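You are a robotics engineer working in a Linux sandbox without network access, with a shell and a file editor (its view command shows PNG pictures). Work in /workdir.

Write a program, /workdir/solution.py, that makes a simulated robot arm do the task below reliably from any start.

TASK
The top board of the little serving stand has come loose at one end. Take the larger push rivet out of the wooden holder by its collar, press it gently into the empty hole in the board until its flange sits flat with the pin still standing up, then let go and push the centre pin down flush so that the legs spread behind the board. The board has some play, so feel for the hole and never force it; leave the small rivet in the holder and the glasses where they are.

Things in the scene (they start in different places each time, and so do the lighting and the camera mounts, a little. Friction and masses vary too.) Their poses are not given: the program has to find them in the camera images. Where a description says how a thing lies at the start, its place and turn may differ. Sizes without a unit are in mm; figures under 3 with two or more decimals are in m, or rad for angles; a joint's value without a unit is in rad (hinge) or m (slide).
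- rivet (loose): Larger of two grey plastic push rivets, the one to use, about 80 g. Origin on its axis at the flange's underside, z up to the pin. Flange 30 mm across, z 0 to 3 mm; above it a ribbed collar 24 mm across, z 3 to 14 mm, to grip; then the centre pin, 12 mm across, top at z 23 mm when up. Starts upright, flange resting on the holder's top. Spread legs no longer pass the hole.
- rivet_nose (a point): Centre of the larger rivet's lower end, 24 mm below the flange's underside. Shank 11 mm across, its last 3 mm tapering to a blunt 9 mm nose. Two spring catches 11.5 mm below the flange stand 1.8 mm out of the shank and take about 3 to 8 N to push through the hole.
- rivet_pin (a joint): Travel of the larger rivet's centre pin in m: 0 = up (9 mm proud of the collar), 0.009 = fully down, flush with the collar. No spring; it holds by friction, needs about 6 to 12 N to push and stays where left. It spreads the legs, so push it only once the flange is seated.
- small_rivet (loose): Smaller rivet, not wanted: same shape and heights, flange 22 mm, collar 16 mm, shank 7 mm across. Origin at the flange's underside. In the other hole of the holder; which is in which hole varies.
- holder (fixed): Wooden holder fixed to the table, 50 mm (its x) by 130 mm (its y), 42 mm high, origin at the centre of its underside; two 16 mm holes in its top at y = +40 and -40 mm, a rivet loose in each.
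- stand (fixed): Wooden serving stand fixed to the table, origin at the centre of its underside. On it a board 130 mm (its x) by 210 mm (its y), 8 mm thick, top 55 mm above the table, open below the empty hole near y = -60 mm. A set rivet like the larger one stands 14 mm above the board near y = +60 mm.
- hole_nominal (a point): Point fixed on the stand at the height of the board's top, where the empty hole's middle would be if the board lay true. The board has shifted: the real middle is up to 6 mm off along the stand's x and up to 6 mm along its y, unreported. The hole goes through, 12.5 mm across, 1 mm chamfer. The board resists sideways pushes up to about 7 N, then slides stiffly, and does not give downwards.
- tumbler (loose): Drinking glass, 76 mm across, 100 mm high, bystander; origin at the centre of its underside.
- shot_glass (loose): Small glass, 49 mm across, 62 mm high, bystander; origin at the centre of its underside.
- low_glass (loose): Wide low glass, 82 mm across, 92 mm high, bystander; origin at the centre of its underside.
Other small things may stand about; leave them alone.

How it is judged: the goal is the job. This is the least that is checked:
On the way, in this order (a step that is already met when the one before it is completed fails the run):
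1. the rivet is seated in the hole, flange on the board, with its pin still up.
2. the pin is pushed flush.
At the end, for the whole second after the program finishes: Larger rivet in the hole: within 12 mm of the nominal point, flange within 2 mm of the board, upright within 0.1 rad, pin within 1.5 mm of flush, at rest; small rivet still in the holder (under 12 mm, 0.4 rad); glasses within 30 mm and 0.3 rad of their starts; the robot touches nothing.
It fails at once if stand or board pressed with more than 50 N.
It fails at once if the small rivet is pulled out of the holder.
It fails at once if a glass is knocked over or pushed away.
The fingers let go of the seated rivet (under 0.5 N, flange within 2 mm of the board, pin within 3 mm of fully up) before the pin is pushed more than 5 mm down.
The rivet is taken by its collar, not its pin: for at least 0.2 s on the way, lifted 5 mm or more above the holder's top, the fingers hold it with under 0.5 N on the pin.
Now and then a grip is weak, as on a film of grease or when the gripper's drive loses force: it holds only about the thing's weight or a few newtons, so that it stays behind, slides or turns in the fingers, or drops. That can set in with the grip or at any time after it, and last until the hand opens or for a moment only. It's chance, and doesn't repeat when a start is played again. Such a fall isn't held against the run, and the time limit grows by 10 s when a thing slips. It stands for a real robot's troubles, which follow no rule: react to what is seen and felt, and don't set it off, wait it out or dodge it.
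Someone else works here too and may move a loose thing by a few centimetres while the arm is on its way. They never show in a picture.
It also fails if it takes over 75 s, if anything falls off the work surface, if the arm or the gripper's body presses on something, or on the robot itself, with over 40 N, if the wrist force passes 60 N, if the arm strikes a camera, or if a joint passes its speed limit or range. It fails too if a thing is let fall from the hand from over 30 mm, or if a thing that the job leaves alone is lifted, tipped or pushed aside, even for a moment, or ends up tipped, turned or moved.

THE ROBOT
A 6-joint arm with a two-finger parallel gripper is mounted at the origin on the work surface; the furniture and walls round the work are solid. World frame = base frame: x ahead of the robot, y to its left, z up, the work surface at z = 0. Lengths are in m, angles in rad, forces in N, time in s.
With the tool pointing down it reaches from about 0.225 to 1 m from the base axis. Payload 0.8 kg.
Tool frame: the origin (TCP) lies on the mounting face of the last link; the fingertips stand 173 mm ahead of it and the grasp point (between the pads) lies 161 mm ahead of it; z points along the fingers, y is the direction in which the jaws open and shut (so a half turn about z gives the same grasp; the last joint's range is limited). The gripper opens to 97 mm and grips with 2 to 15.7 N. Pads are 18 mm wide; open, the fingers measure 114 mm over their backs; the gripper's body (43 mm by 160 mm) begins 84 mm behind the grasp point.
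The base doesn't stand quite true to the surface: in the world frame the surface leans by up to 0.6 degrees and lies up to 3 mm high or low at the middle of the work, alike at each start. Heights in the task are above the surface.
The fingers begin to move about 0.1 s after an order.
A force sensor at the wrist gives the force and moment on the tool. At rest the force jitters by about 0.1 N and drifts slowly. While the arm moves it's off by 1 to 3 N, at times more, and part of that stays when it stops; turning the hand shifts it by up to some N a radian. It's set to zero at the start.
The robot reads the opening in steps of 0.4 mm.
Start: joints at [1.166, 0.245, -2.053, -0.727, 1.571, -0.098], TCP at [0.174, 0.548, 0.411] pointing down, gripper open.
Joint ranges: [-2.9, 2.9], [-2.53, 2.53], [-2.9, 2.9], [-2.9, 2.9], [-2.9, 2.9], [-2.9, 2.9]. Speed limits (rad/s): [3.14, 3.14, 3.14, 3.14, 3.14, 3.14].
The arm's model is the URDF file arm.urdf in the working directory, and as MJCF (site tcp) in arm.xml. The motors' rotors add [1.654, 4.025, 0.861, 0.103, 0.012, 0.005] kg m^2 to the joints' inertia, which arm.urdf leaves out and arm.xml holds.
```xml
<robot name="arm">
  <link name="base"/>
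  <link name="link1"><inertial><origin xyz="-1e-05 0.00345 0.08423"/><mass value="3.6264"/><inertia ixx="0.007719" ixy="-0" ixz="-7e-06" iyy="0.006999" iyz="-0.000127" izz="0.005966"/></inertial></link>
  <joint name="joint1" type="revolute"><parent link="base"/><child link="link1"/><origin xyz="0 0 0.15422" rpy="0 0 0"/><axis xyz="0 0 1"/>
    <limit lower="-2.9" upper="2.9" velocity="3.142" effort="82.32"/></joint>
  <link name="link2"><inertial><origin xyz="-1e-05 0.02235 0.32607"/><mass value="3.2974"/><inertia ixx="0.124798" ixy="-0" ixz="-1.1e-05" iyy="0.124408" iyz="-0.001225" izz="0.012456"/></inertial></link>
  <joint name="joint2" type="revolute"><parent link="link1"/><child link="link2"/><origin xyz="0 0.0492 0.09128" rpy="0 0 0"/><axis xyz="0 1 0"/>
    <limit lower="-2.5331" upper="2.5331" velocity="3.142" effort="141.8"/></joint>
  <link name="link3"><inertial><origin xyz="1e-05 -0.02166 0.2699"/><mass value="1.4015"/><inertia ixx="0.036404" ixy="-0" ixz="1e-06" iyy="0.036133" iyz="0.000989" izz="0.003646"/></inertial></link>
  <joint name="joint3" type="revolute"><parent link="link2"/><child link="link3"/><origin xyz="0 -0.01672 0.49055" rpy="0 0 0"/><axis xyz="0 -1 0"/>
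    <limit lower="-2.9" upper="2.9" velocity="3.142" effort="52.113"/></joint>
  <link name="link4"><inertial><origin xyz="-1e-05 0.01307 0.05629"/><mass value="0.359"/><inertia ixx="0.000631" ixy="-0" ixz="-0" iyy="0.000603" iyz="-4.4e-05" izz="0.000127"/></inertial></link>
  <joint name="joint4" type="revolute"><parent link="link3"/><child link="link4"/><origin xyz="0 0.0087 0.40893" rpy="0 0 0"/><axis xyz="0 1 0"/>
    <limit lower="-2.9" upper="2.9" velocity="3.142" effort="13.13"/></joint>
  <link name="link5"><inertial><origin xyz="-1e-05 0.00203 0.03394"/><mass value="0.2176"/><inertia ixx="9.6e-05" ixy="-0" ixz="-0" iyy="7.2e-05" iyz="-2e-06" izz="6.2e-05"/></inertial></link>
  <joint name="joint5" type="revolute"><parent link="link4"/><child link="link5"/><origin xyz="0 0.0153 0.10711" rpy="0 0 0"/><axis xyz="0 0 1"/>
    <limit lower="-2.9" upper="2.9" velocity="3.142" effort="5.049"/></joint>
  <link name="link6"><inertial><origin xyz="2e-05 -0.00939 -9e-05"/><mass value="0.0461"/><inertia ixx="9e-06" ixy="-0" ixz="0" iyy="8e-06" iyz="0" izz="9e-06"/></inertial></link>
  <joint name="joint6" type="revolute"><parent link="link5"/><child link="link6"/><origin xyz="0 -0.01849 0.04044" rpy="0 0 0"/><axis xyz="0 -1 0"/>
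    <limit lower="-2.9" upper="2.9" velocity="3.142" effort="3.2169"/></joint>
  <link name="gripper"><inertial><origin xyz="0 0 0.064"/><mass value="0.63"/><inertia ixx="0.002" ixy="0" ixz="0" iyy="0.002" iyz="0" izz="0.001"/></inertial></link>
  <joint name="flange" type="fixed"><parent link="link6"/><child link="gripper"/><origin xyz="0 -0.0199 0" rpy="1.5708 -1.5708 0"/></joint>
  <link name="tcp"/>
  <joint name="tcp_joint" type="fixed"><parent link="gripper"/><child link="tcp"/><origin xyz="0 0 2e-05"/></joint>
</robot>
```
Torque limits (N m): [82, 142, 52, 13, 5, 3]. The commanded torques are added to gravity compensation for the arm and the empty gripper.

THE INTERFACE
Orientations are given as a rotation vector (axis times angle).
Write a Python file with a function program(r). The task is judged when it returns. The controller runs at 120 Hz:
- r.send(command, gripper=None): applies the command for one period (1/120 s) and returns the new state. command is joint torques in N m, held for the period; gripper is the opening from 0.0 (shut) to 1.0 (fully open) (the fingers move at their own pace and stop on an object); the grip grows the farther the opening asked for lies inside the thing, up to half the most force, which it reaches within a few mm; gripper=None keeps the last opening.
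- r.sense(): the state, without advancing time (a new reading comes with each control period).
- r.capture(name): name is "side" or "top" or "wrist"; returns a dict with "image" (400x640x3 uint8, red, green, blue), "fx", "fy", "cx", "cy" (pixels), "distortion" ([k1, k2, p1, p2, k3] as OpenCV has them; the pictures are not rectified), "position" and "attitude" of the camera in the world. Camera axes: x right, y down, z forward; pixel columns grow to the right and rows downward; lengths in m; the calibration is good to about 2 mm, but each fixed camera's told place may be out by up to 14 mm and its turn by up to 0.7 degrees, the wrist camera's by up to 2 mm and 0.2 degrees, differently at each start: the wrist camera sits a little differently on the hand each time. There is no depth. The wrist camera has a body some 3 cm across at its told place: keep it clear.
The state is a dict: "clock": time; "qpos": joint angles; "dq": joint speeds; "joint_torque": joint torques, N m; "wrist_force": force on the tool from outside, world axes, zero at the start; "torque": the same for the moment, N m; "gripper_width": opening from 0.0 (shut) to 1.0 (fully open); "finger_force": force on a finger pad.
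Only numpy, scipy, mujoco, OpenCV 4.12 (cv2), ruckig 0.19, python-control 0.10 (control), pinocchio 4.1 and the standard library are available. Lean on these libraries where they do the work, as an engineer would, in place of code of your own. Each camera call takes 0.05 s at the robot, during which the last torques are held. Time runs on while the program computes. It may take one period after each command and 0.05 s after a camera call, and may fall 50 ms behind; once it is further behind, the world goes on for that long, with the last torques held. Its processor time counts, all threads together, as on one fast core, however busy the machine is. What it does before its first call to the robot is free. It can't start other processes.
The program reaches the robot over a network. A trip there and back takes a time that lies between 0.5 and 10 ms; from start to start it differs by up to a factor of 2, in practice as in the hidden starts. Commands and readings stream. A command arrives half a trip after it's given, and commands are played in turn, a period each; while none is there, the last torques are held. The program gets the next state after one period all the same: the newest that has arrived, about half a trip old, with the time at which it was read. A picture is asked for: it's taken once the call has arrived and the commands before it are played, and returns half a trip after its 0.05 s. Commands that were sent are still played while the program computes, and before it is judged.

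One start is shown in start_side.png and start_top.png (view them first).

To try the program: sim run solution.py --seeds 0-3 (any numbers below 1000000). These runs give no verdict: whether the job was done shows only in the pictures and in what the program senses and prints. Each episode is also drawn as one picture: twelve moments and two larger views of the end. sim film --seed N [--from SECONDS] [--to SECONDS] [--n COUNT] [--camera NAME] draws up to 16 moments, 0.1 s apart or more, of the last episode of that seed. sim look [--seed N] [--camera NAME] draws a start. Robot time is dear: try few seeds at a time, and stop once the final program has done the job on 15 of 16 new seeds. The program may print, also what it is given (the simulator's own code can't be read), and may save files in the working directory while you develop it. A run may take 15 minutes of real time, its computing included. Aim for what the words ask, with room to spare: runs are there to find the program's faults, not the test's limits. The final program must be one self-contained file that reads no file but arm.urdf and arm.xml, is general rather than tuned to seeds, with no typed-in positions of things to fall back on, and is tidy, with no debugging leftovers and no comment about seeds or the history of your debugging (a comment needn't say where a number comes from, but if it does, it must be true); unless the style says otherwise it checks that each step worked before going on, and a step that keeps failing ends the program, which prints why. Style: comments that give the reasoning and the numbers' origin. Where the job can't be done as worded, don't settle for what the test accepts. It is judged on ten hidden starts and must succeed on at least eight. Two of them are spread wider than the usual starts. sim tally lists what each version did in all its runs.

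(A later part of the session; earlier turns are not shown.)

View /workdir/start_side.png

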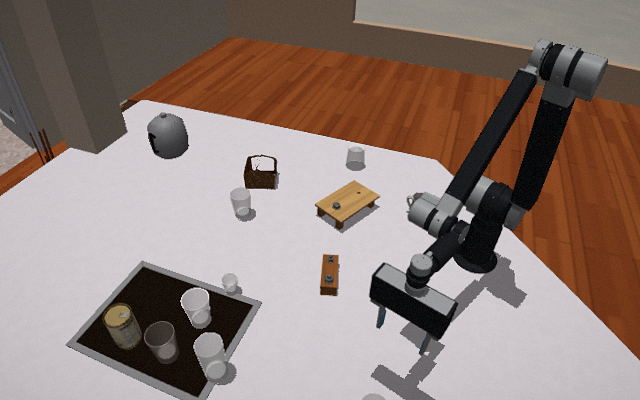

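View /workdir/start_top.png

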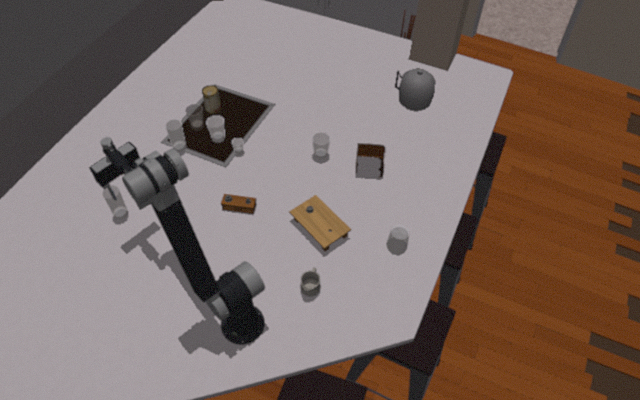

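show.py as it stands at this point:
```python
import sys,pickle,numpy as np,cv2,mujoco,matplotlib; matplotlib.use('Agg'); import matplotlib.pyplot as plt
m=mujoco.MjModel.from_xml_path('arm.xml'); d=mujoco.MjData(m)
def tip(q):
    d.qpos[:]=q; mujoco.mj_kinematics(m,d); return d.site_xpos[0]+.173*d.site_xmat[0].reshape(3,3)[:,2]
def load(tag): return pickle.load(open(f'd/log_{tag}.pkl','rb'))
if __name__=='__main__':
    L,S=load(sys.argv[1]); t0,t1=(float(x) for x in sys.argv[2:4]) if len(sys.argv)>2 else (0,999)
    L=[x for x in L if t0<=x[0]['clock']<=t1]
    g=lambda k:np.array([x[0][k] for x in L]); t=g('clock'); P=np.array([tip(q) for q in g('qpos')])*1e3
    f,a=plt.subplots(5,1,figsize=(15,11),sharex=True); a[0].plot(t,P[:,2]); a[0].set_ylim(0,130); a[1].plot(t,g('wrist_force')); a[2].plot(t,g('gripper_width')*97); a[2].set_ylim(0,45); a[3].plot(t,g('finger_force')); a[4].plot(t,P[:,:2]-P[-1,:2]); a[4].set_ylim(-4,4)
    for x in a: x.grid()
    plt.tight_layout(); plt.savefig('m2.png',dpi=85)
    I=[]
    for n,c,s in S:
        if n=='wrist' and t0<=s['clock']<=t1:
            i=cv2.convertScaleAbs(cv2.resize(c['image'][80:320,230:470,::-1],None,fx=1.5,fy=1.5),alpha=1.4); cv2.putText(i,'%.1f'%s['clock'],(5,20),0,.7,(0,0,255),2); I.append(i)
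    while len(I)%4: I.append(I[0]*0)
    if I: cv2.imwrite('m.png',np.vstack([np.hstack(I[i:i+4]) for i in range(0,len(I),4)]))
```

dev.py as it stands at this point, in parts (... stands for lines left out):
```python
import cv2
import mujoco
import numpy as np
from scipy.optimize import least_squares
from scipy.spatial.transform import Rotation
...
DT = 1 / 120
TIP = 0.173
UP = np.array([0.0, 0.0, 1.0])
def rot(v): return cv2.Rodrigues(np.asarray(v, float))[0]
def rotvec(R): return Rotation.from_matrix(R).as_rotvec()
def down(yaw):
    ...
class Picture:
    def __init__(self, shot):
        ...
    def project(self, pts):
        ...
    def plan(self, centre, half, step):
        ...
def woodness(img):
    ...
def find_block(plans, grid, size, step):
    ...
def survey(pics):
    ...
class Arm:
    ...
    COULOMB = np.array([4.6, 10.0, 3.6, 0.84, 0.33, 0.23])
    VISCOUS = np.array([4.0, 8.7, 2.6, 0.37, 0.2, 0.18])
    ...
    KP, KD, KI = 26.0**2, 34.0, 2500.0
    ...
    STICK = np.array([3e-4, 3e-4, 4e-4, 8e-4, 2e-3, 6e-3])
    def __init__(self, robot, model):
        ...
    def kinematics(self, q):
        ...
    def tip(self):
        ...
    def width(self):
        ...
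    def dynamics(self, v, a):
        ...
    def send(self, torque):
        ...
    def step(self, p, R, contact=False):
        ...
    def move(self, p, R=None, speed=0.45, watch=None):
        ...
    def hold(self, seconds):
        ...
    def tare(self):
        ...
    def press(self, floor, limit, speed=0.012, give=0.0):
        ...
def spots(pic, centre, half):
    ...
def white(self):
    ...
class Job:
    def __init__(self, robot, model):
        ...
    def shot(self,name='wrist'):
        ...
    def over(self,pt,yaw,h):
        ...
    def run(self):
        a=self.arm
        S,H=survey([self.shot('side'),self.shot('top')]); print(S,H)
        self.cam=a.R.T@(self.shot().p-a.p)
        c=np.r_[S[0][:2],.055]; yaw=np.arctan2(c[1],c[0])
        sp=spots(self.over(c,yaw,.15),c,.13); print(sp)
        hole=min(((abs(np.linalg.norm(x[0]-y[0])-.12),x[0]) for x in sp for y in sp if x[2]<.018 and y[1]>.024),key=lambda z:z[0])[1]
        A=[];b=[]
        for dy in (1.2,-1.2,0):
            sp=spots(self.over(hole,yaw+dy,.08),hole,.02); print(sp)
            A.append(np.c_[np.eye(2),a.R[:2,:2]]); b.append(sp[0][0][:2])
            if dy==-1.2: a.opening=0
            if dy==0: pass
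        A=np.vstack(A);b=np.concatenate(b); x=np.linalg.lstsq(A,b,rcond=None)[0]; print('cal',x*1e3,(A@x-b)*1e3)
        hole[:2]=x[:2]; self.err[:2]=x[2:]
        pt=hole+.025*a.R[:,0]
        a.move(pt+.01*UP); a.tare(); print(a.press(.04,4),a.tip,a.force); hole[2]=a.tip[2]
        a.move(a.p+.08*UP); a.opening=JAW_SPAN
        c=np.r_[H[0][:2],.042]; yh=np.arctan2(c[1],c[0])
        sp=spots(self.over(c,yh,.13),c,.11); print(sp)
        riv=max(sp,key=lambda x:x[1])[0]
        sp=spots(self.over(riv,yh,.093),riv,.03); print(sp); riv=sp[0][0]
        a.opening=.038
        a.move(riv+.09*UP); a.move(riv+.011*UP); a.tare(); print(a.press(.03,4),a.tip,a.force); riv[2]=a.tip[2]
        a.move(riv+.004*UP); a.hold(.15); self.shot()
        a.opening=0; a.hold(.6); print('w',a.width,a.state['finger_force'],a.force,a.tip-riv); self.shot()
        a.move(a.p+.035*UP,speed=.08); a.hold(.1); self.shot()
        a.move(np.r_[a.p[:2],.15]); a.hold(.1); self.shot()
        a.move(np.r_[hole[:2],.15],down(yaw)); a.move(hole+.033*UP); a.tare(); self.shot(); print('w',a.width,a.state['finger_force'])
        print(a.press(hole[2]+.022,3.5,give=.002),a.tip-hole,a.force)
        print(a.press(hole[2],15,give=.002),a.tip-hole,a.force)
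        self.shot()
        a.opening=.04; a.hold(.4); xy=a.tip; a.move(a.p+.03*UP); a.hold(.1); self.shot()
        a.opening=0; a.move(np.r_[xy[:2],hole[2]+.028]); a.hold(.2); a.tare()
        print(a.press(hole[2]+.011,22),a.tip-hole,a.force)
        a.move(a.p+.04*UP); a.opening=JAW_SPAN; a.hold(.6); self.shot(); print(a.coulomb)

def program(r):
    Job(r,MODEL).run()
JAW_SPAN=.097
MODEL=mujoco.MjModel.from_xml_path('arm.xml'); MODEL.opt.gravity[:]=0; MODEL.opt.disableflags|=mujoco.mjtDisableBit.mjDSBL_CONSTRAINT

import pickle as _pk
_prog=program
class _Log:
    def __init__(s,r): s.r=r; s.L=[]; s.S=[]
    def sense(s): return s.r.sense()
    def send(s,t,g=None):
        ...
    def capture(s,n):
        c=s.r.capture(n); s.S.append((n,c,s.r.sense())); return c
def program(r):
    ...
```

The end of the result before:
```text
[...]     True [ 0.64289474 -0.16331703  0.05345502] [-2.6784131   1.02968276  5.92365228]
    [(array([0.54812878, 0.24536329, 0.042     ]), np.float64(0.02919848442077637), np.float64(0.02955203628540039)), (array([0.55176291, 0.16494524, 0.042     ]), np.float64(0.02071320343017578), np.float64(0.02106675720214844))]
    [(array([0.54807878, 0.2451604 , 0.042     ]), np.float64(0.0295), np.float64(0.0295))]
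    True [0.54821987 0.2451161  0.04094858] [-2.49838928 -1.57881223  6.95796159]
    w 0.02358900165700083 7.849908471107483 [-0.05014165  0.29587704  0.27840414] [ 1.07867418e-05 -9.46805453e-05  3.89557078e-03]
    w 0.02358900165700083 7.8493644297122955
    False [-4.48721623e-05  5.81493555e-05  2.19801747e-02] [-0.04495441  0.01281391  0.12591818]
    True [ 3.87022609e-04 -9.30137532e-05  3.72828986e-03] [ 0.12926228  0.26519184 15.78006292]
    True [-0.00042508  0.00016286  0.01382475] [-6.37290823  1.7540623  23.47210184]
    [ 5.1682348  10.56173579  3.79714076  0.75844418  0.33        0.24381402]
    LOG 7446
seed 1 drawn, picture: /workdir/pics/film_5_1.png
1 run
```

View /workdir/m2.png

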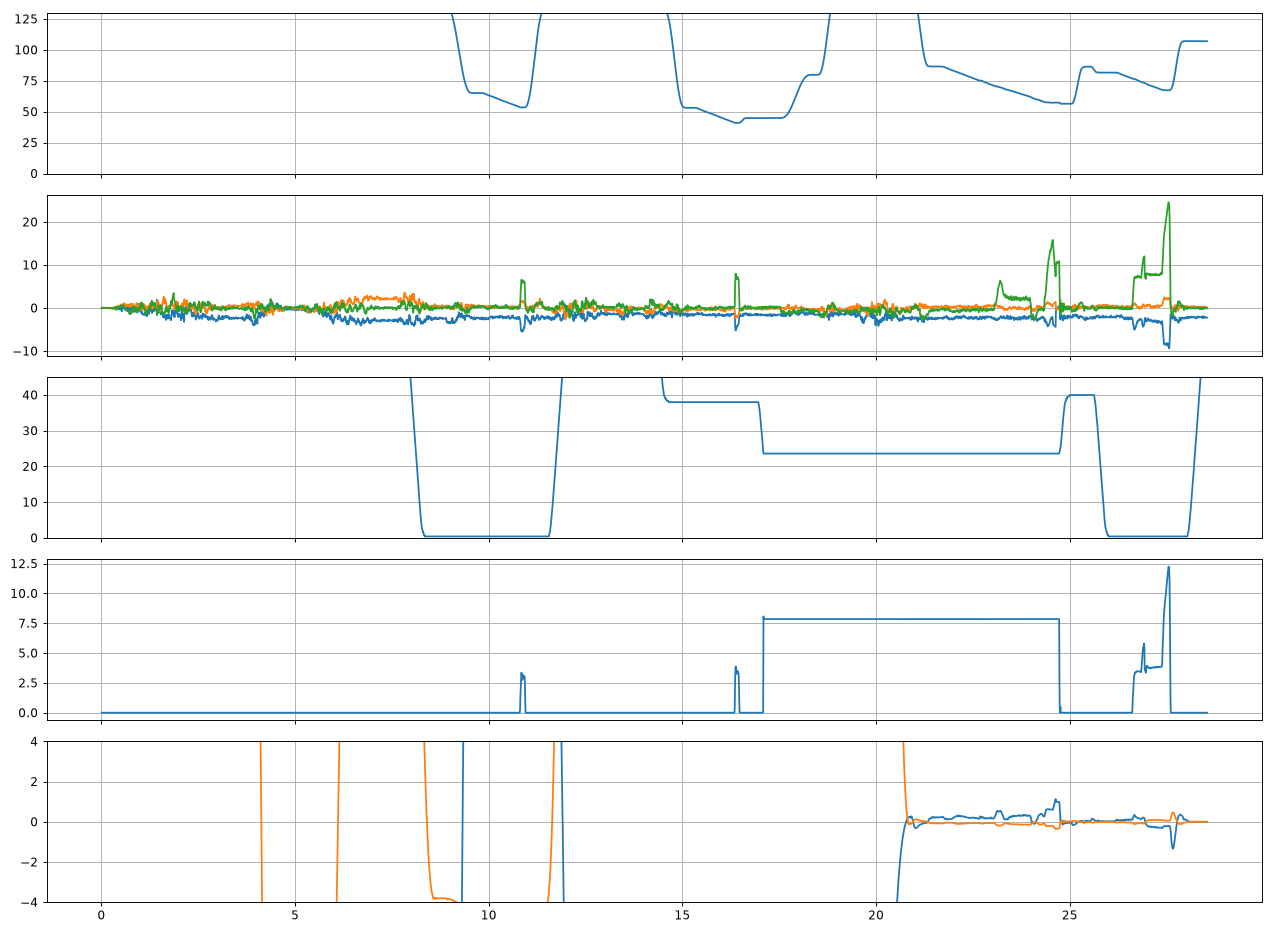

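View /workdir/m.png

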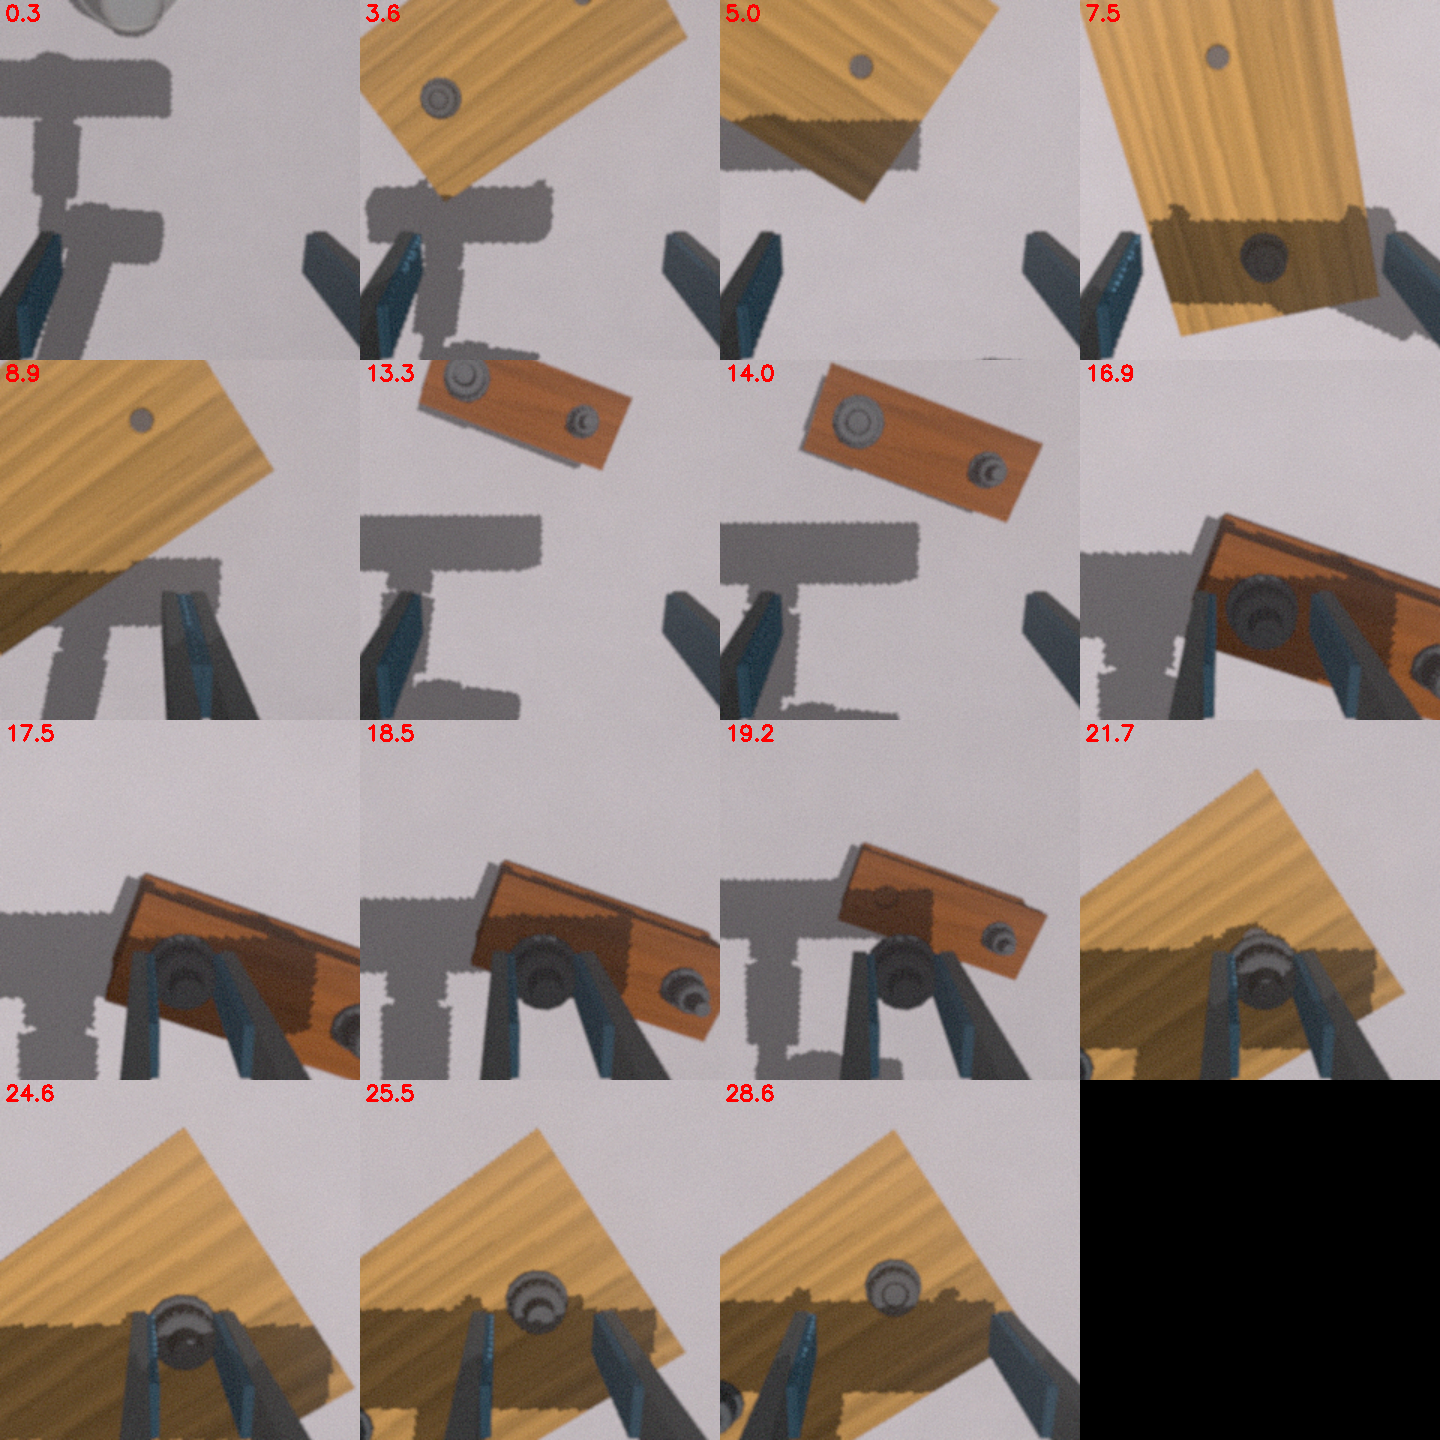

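```bash
cd /workdir; sed -i 's/a.press(hole\[2\]+.011,22)/a.press(hole[2]+.011,20,give=.002)/; s/for dy in (1.2,-1.2,0):/for dy in (1.6,0):/; s/if dy==-1.2/if dy==1.6/; s/; print(sp)//; s/; print(S,H)//' dev.py; sed -i 's/^import cv2/import cv2,numpy; numpy.set_printoptions(precision=4,suppress=True)/' dev.py; sim run dev.py --seeds 2-9 | tee out.txt
```

```text
seed 2: ran (28.95 s, 0.17 s of it while the program computed)
  peaks (forces smoothed over 0.04 s; joint_speed as a share of its limit): {'wrist_N': 21.03, 'joint_speed': 0.71}
  printed:
    cal [ 618.7137 -204.8594   -1.4403    0.203 ] [-0. -0. -0.  0.]
    True [ 0.6434 -0.2099  0.0535] [-2.5925  0.9296  6.8778]
    True [0.5085 0.232  0.0414] [-2.4611 -1.3821  5.388 ]
    w 0.02358900165700083 5.650946348905563 [-0.2999 -0.0081 -0.1194] [ 0.     -0.0001  0.0039]
    w 0.023189188069594035 7.849098891019821
    False [0.0001 0.     0.022 ] [ 0.191  -0.2352  1.6122]
    True [ 0.0003 -0.0001  0.0085] [ 0.1401  0.2743 15.6246]
    True [-0.0005  0.0001  0.0139] [-1.2003  0.4406 20.8283]
    [ 5.1271 10.4496  3.7584  0.7826  0.33    0.2592]
    LOG 9992
seed 3: ran (29.19 s, 0.17 s of it while the program computed)
  peaks (forces smoothed over 0.04 s; joint_speed as a share of its limit): {'wrist_N': 20.6, 'joint_speed': 0.67}
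  printed:
    cal [ 598.4205 -263.4026    0.0307   -0.4238] [-0.  0.  0.  0.]
    True [ 0.6219 -0.2723  0.0539] [-3.0022  1.8941  6.0498]
    True [0.5201 0.1518 0.0414] [ 0.1511 -0.4279  4.998 ]
    w 0.02358900165700083 7.850093990564346 [ 0.324  -0.1932  0.1827] [-0.0001 -0.0001  0.0038]
    w 0.02358900165700083 7.849662154912949
    False [-0.0001  0.0001  0.022 ] [-0.2886 -0.0812  0.0532]
    True [ 0.0002 -0.0002  0.0037] [-0.4247  0.3816 16.5031]
    True [-0.0005  0.0003  0.0139] [-1.3627  1.2331 20.5485]
    [5.1203 9.839  3.679  0.7729 0.33   0.2464]
    LOG 7266
seed 4: ran (30.22 s, 0.15 s of it while the program computed)
  peaks (forces smoothed over 0.04 s; joint_speed as a share of its limit): {'wrist_N': 20.73, 'joint_speed': 0.69}
  printed:
    cal [ 667.6369 -268.6306    0.1586   -0.5184] [0. 0. 0. 0.]
    True [ 0.6914 -0.2762  0.0532] [-3.1083  1.4639  5.4061]
    True [0.6584 0.2708 0.0398] [-3.3285 -1.9688  8.0516]
    w 0.02358900165700083 7.849911153316498 [-0.392  -0.1891 -0.2485] [-0.0001 -0.0002  0.0038]
    w 0.02358900165700083 7.849469035863876
    False [0.     0.     0.0219] [ 0.0994 -0.1625 -0.1981]
    True [ 0.0005 -0.0002  0.0036] [-0.2873  0.1979 16.3436]
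    True [-0.0004  0.0004  0.0138] [-1.3298  0.2811 20.8156]
    [ 5.0672 10.043   3.6962  0.7719  0.33    0.2489]
    LOG 3074
seed 5: ran (27.84 s, 0.17 s of it while the program computed)
  peaks (forces smoothed over 0.04 s; joint_speed as a share of its limit): {'wrist_N': 20.47, 'joint_speed': 0.7}
  printed:
    cal [506.5425 -96.1302   1.3131   0.1512] [-0.  0. -0.  0.]
    True [ 0.5315 -0.0983  0.0546] [-1.7653  0.6182  4.9054]
    True [0.4361 0.2718 0.0421] [-0.1428 -0.3973  5.986 ]
    w 0.02358900165700083 7.849785536527634 [-0.3364 -0.0832  0.1818] [-0.0001 -0.0001  0.0039]
    w 0.02358900165700083 7.8488145768642426
    False [-0.0001  0.      0.0219] [-0.0008 -0.0212  0.024 ]
    True [ 0.0005 -0.0002  0.0037] [ 0.038   0.2812 16.9478]
    True [-0.0005  0.0002  0.0138] [-0.649  -0.3149 20.8123]
    [5.1993 9.3754 3.6422 0.7533 0.33   0.2397]
    LOG 4793
seed 6: ran (27.58 s, 0.17 s of it while the program computed)
  peaks (forces smoothed over 0.04 s; joint_speed as a share of its limit): {'wrist_N': 20.61, 'joint_speed': 0.68}
  printed:
    cal [685.1223 -76.7366  -0.2184   0.098 ] [-0. -0. -0.  0.]
    True [ 0.7102 -0.0775  0.0527] [-2.1203  0.3074  4.9859]
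    True [0.6462 0.181  0.04  ] [-3.5883 -0.9339  6.7509]
    w 0.02358900165700083 7.849957644939423 [0.0213 0.1145 0.396 ] [ 0.     -0.0001  0.0039]
    w 0.02358900165700083 7.849477976560593
    False [-0.0001  0.0001  0.022 ] [0.4267 0.188  0.1632]
    True [ 0.0005 -0.0001  0.0036] [ 0.3067  0.0027 15.9196]
    True [-0.0003  0.0001  0.0139] [-1.1889  0.2539 20.9115]
    [ 5.2792 10.6479  3.7842  0.7823  0.33    0.239 ]
    LOG 4728
seed 7: ran (29.93 s, 0.17 s of it while the program computed)
  peaks (forces smoothed over 0.04 s; joint_speed as a share of its limit): {'wrist_N': 20.73, 'joint_speed': 0.69}
  printed:
    cal [ 653.652  -219.0825   -0.3337   -0.9957] [ 0. -0.  0. -0.]
    True [ 0.6781 -0.2246  0.0532] [-3.8238  1.914   6.4205]
    True [0.4481 0.2872 0.042 ] [-0.3476 -0.6647  5.8804]
    w 0.02358900165700083 7.849877178668976 [-0.0865  0.4312  0.0205] [-0.0001 -0.0002  0.0038]
    w 0.02358900165700083 7.849119454622269
    False [-0.0001  0.0001  0.0219] [ 0.3261 -0.0633  0.1308]
    True [ 0.0004 -0.0003  0.0036] [ 0.5255  0.0575 15.0245]
    True [-0.0001  0.0002  0.0139] [-0.442   0.8568 20.8796]
    [5.0396 9.9899 3.6908 0.769  0.33   0.2395]
    LOG 1212
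seed 8: ran (26.45 s, 0.17 s of it while the program computed)
  peaks (forces smoothed over 0.04 s; joint_speed as a share of its limit): {'wrist_N': 19.95, 'joint_speed': 0.69}
  printed:
    cal [470.2148 -17.9232  -0.5051  -0.7549] [-0. -0. -0.  0.]
    True [ 0.4953 -0.0167  0.0548] [-2.8176  0.6476  5.2894]
    True [0.5693 0.2491 0.0408] [-1.935  -1.488   7.2907]
    w 0.02358900165700083 7.849875837564468 [ 0.1766  0.3272 -0.13  ] [-0.     -0.0001  0.0038]
    w 0.02358900165700083 7.8494203090667725
    False [0.    0.    0.022] [-0.1902  0.1577  0.1054]
    True [0.0005 0.     0.0037] [-0.0397  0.1707 15.2012]
    True [-0.0006  0.0002  0.0139] [-1.1728 -0.0104 20.4332]
    [ 5.2308 10.2007  3.6731  0.7761  0.33    0.2362]
    LOG 3871
seed 9: ran (28.82 s, 0.17 s of it while the program computed)
  peaks (forces smoothed over 0.04 s; joint_speed as a share of its limit): {'wrist_N': 20.54, 'joint_speed': 0.69}
  printed:
    cal [ 540.1532 -259.1603    0.2338    0.4654] [-0. -0. -0. -0.]
    True [ 0.564  -0.2674  0.0544] [-2.3042  1.5909  6.3004]
    True [0.4766 0.1628 0.0418] [-2.6165 -0.6089  4.5339]
    w 0.02358900165700083 7.849879413843155 [ 0.0061  0.1317 -0.1644] [ 0.     -0.0001  0.0039]
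    w 0.02358900165700083 7.8492361307144165
    False [ 0.0001 -0.      0.022 ] [-0.2267 -0.2587  0.0421]
    True [ 0.0004 -0.0002  0.0038] [ 0.1013  0.2254 16.1392]
    True [-0.0004  0.0002  0.0139] [-1.2175  0.073  20.8178]
    [ 5.1352 10.3492  3.7602  0.7799  0.33    0.2538]
    LOG 2545
seed 2 drawn, picture: /workdir/pics/film_13_2.png
seed 3 drawn, picture: /workdir/pics/film_13_3.png
seed 4 drawn, picture: /workdir/pics/film_13_4.png
seed 5 drawn, picture: /workdir/pics/film_13_5.png
seed 6 drawn, picture: /workdir/pics/film_13_6.png
seed 7 drawn, picture: /workdir/pics/film_13_7.png
seed 8 drawn, picture: /workdir/pics/film_13_8.png
seed 9 drawn, picture: /workdir/pics/film_13_9.png
8 run
```

```bash
cd /workdir; python show.py 9992 15 30
```

View /workdir/m2.png

View /workdir/m.png

View /workdir/pics/film_13_2.png

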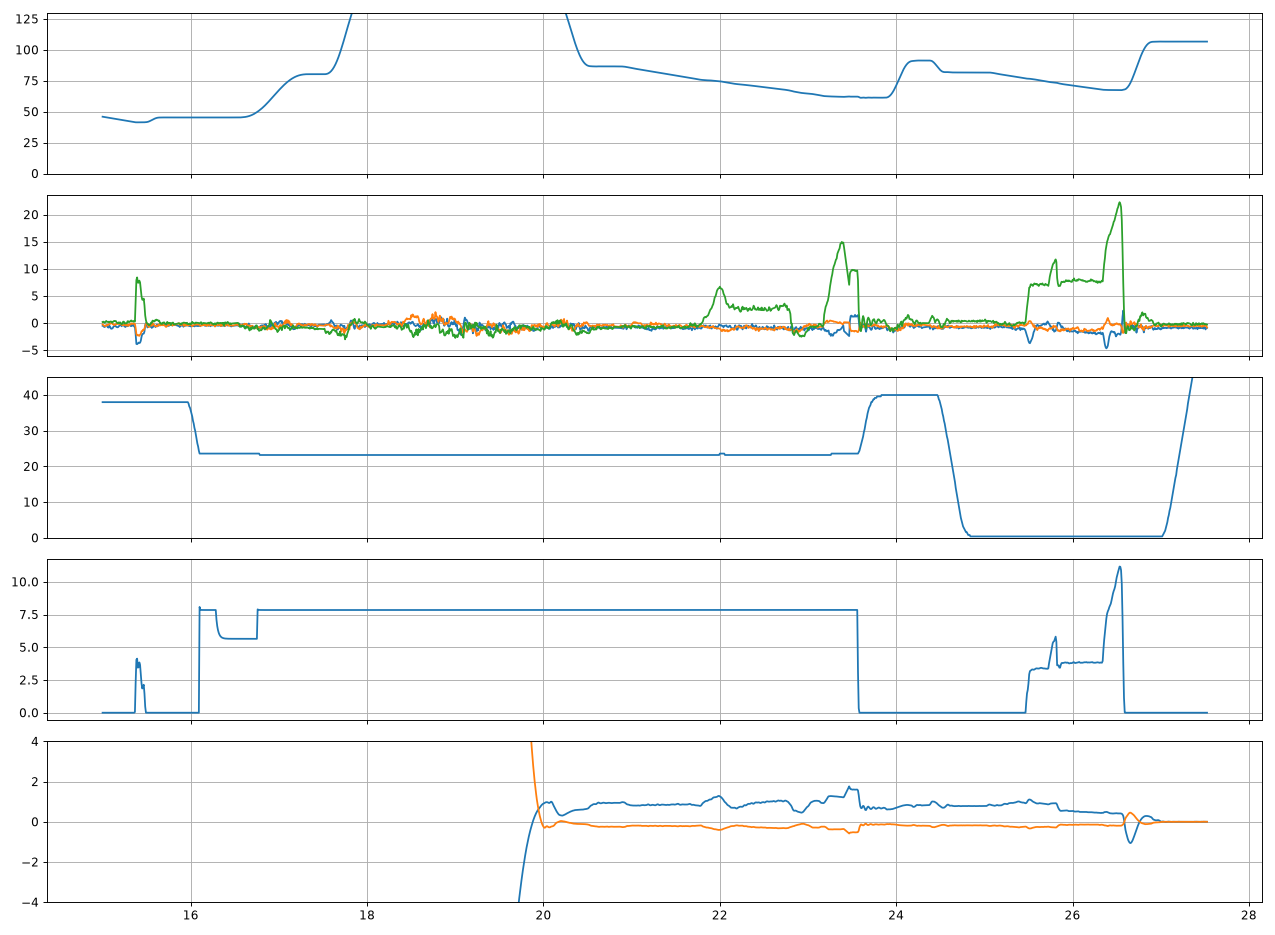

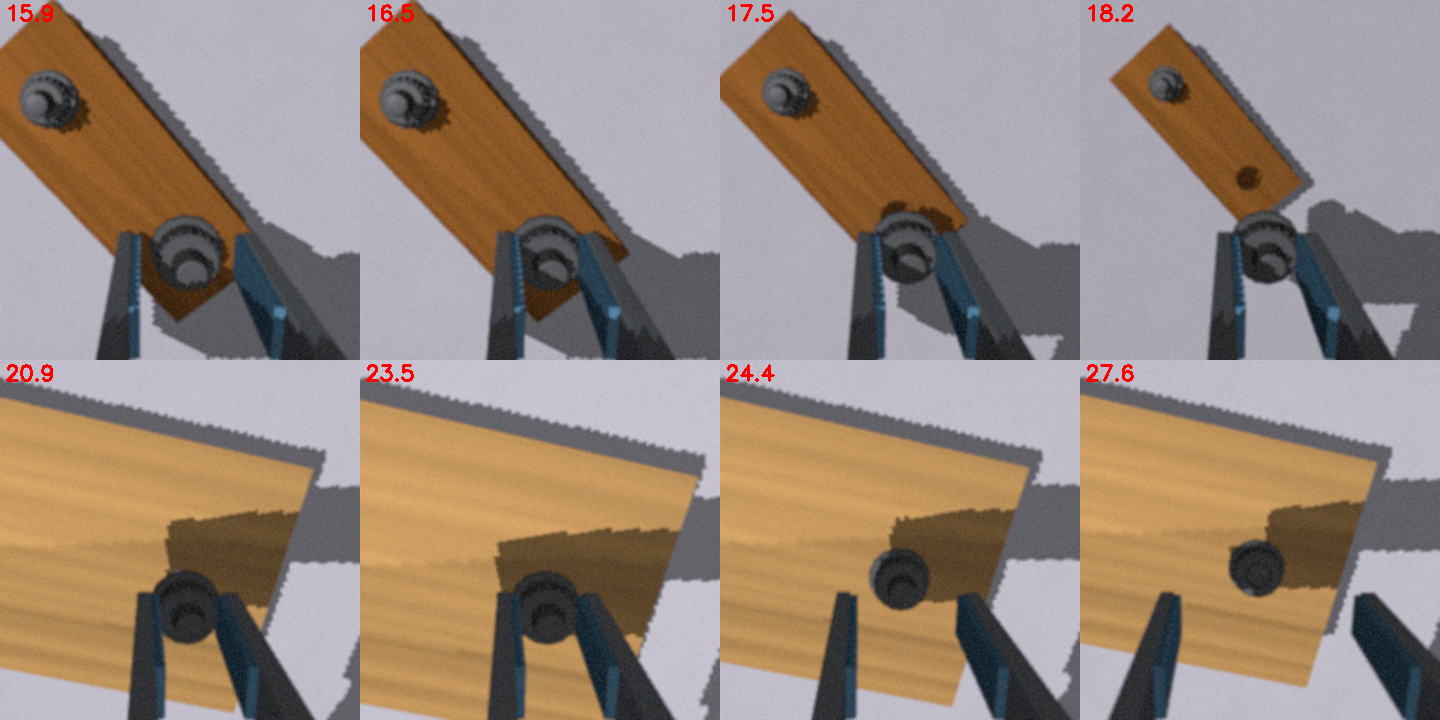

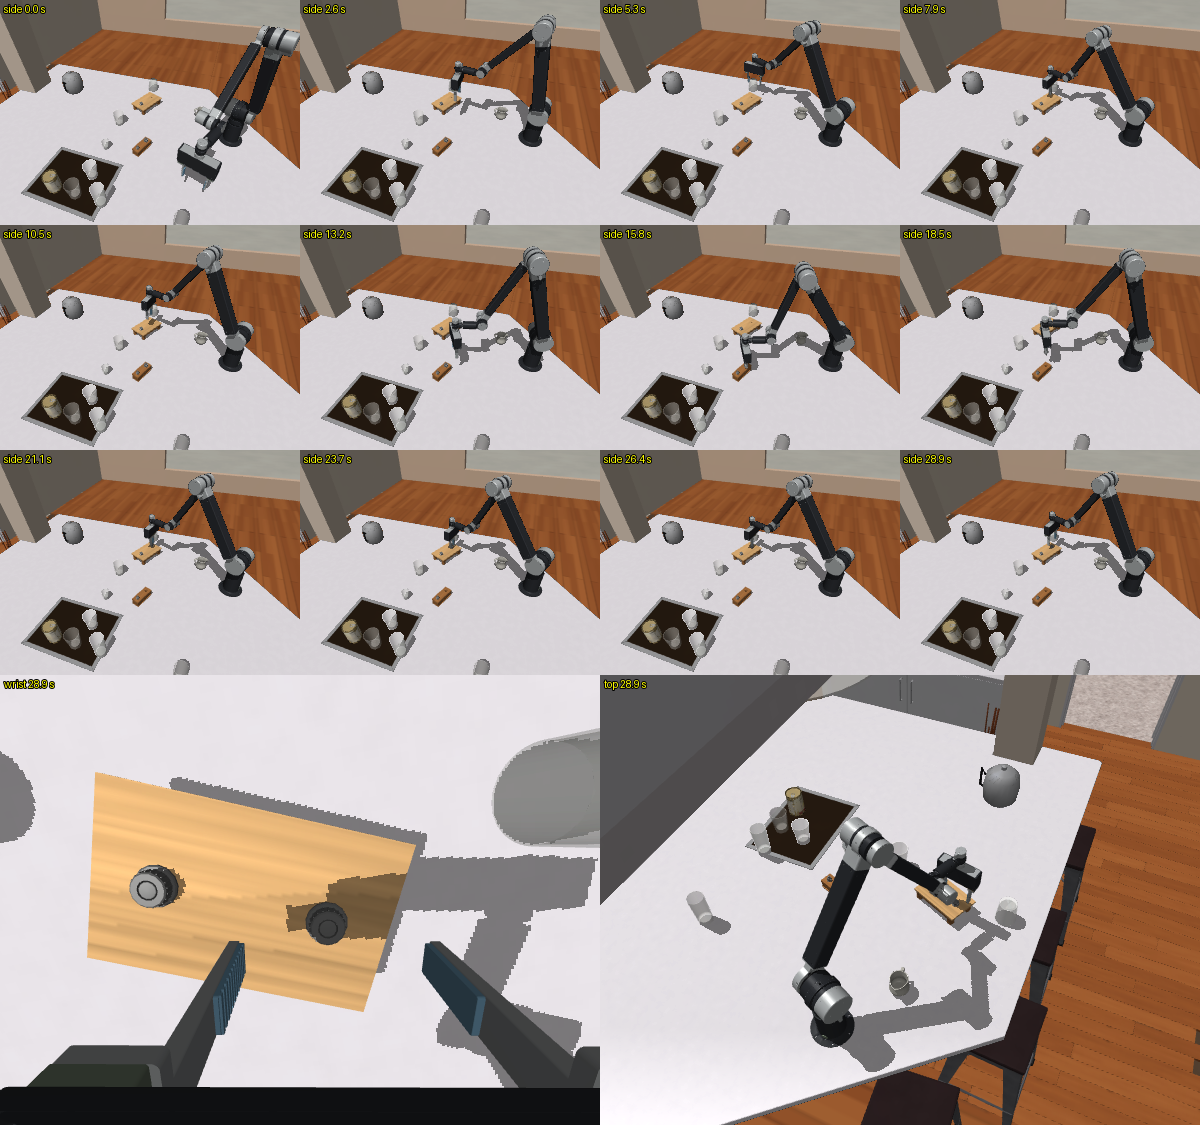

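```bash
cd /workdir; python - <<'E'
from show import *
import glob
for f in glob.glob('d/log_*'):
    L,S=load(f[6:10]); x=np.array([(s['finger_force'],s['gripper_width']*97,g) for s,_,g in L]); k=(x[:,1]>22)&(x[:,1]<24)&(x[:,2]==0)&(x[:,0]>0)
    print(f,np.percentile(x[k,0],[0,2,50]).round(2),k.sum()/120)
s=open('dev.py').read()
a=s.index("        a.move(np.r_[hole[:2],.15],down(yaw))"); b=s.index("def program(r):\n    Job")
s=s[:a]+"""        D=(riv+c*0+np.r_[S[0][:2],0])/2*[1,1,0]-[.03,0,0]
        a.move(D+.15*UP); a.move(D+.04*UP)
        for i in range(60):
            if i==25: a.opening=JAW_SPAN
            a.step(a.p+DT*.15*np.sin(np.pi*i/60)*np.array([1,0,0]),a.R)
        a.move(a.p+.1*UP); self.shot()
        for i in range(5): self.over(D+[.03,0,0],yh,.135); a.hold(.5)
        self.shot('top'); self.shot('side'); self.over(D+[.03,0,0],yh,.06); self.over(D+[.03,0.05,0],yh,.06)
"""+s[b:]
open('dev2.py','w').write(s)
E
sim run dev2.py --seeds 7 | tee out.txt; python - <<'E'
from show import *
import re
L,S=load(re.search(r'LOG (\d+)',open('out.txt').read())[1])
I=[c['image'][...,::-1] for n,c,s in S[-10:]]; I=I[:2]+I[3:]
cv2.imwrite('m.png',np.vstack([np.hstack(I[i:i+3]) for i in (0,3,6)]))
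E
```

View /workdir/m.png

```text
d/log_1212.pkl [7.85 7.85 7.85] 7.816666666666666
d/log_3074.pkl [7.85 7.85 7.85] 7.858333333333333
d/log_4728.pkl [7.85 7.85 7.85] 6.675
d/log_7266.pkl [7.85 7.85 7.85] 7.358333333333333
d/log_2545.pkl [7.85 7.85 7.85] 7.316666666666666
d/log_4793.pkl [7.85 7.85 7.85] 7.141666666666667
d/log_3871.pkl [7.84 7.85 7.85] 6.675
d/log_9992.pkl [5.65 5.65 7.85] 7.1
d/log_7446.pkl [7.85 7.85 7.85] 7.275
seed 7: ran (29.43 s, 0.16 s of it while the program computed)
  peaks (forces smoothed over 0.04 s; joint_speed as a share of its limit): {'wrist_N': 8.87, 'joint_speed': 0.69}
  printed:
    cal [ 653.5886 -219.1136   -0.2966   -0.9856] [-0. -0. -0. -0.]
    True [ 0.6781 -0.2247  0.0532] [-2.9419  1.6355  6.1333]
    True [0.4481 0.2872 0.042 ] [ 0.3604 -0.1916  5.0703]
    w 0.02358900165700083 7.849902659654617 [-0.0428  0.4095 -0.0153] [-0.0001 -0.0002  0.0038]
    LOG 1212
seed 7 drawn, picture: /workdir/pics/film_14_7.png
1 run
```

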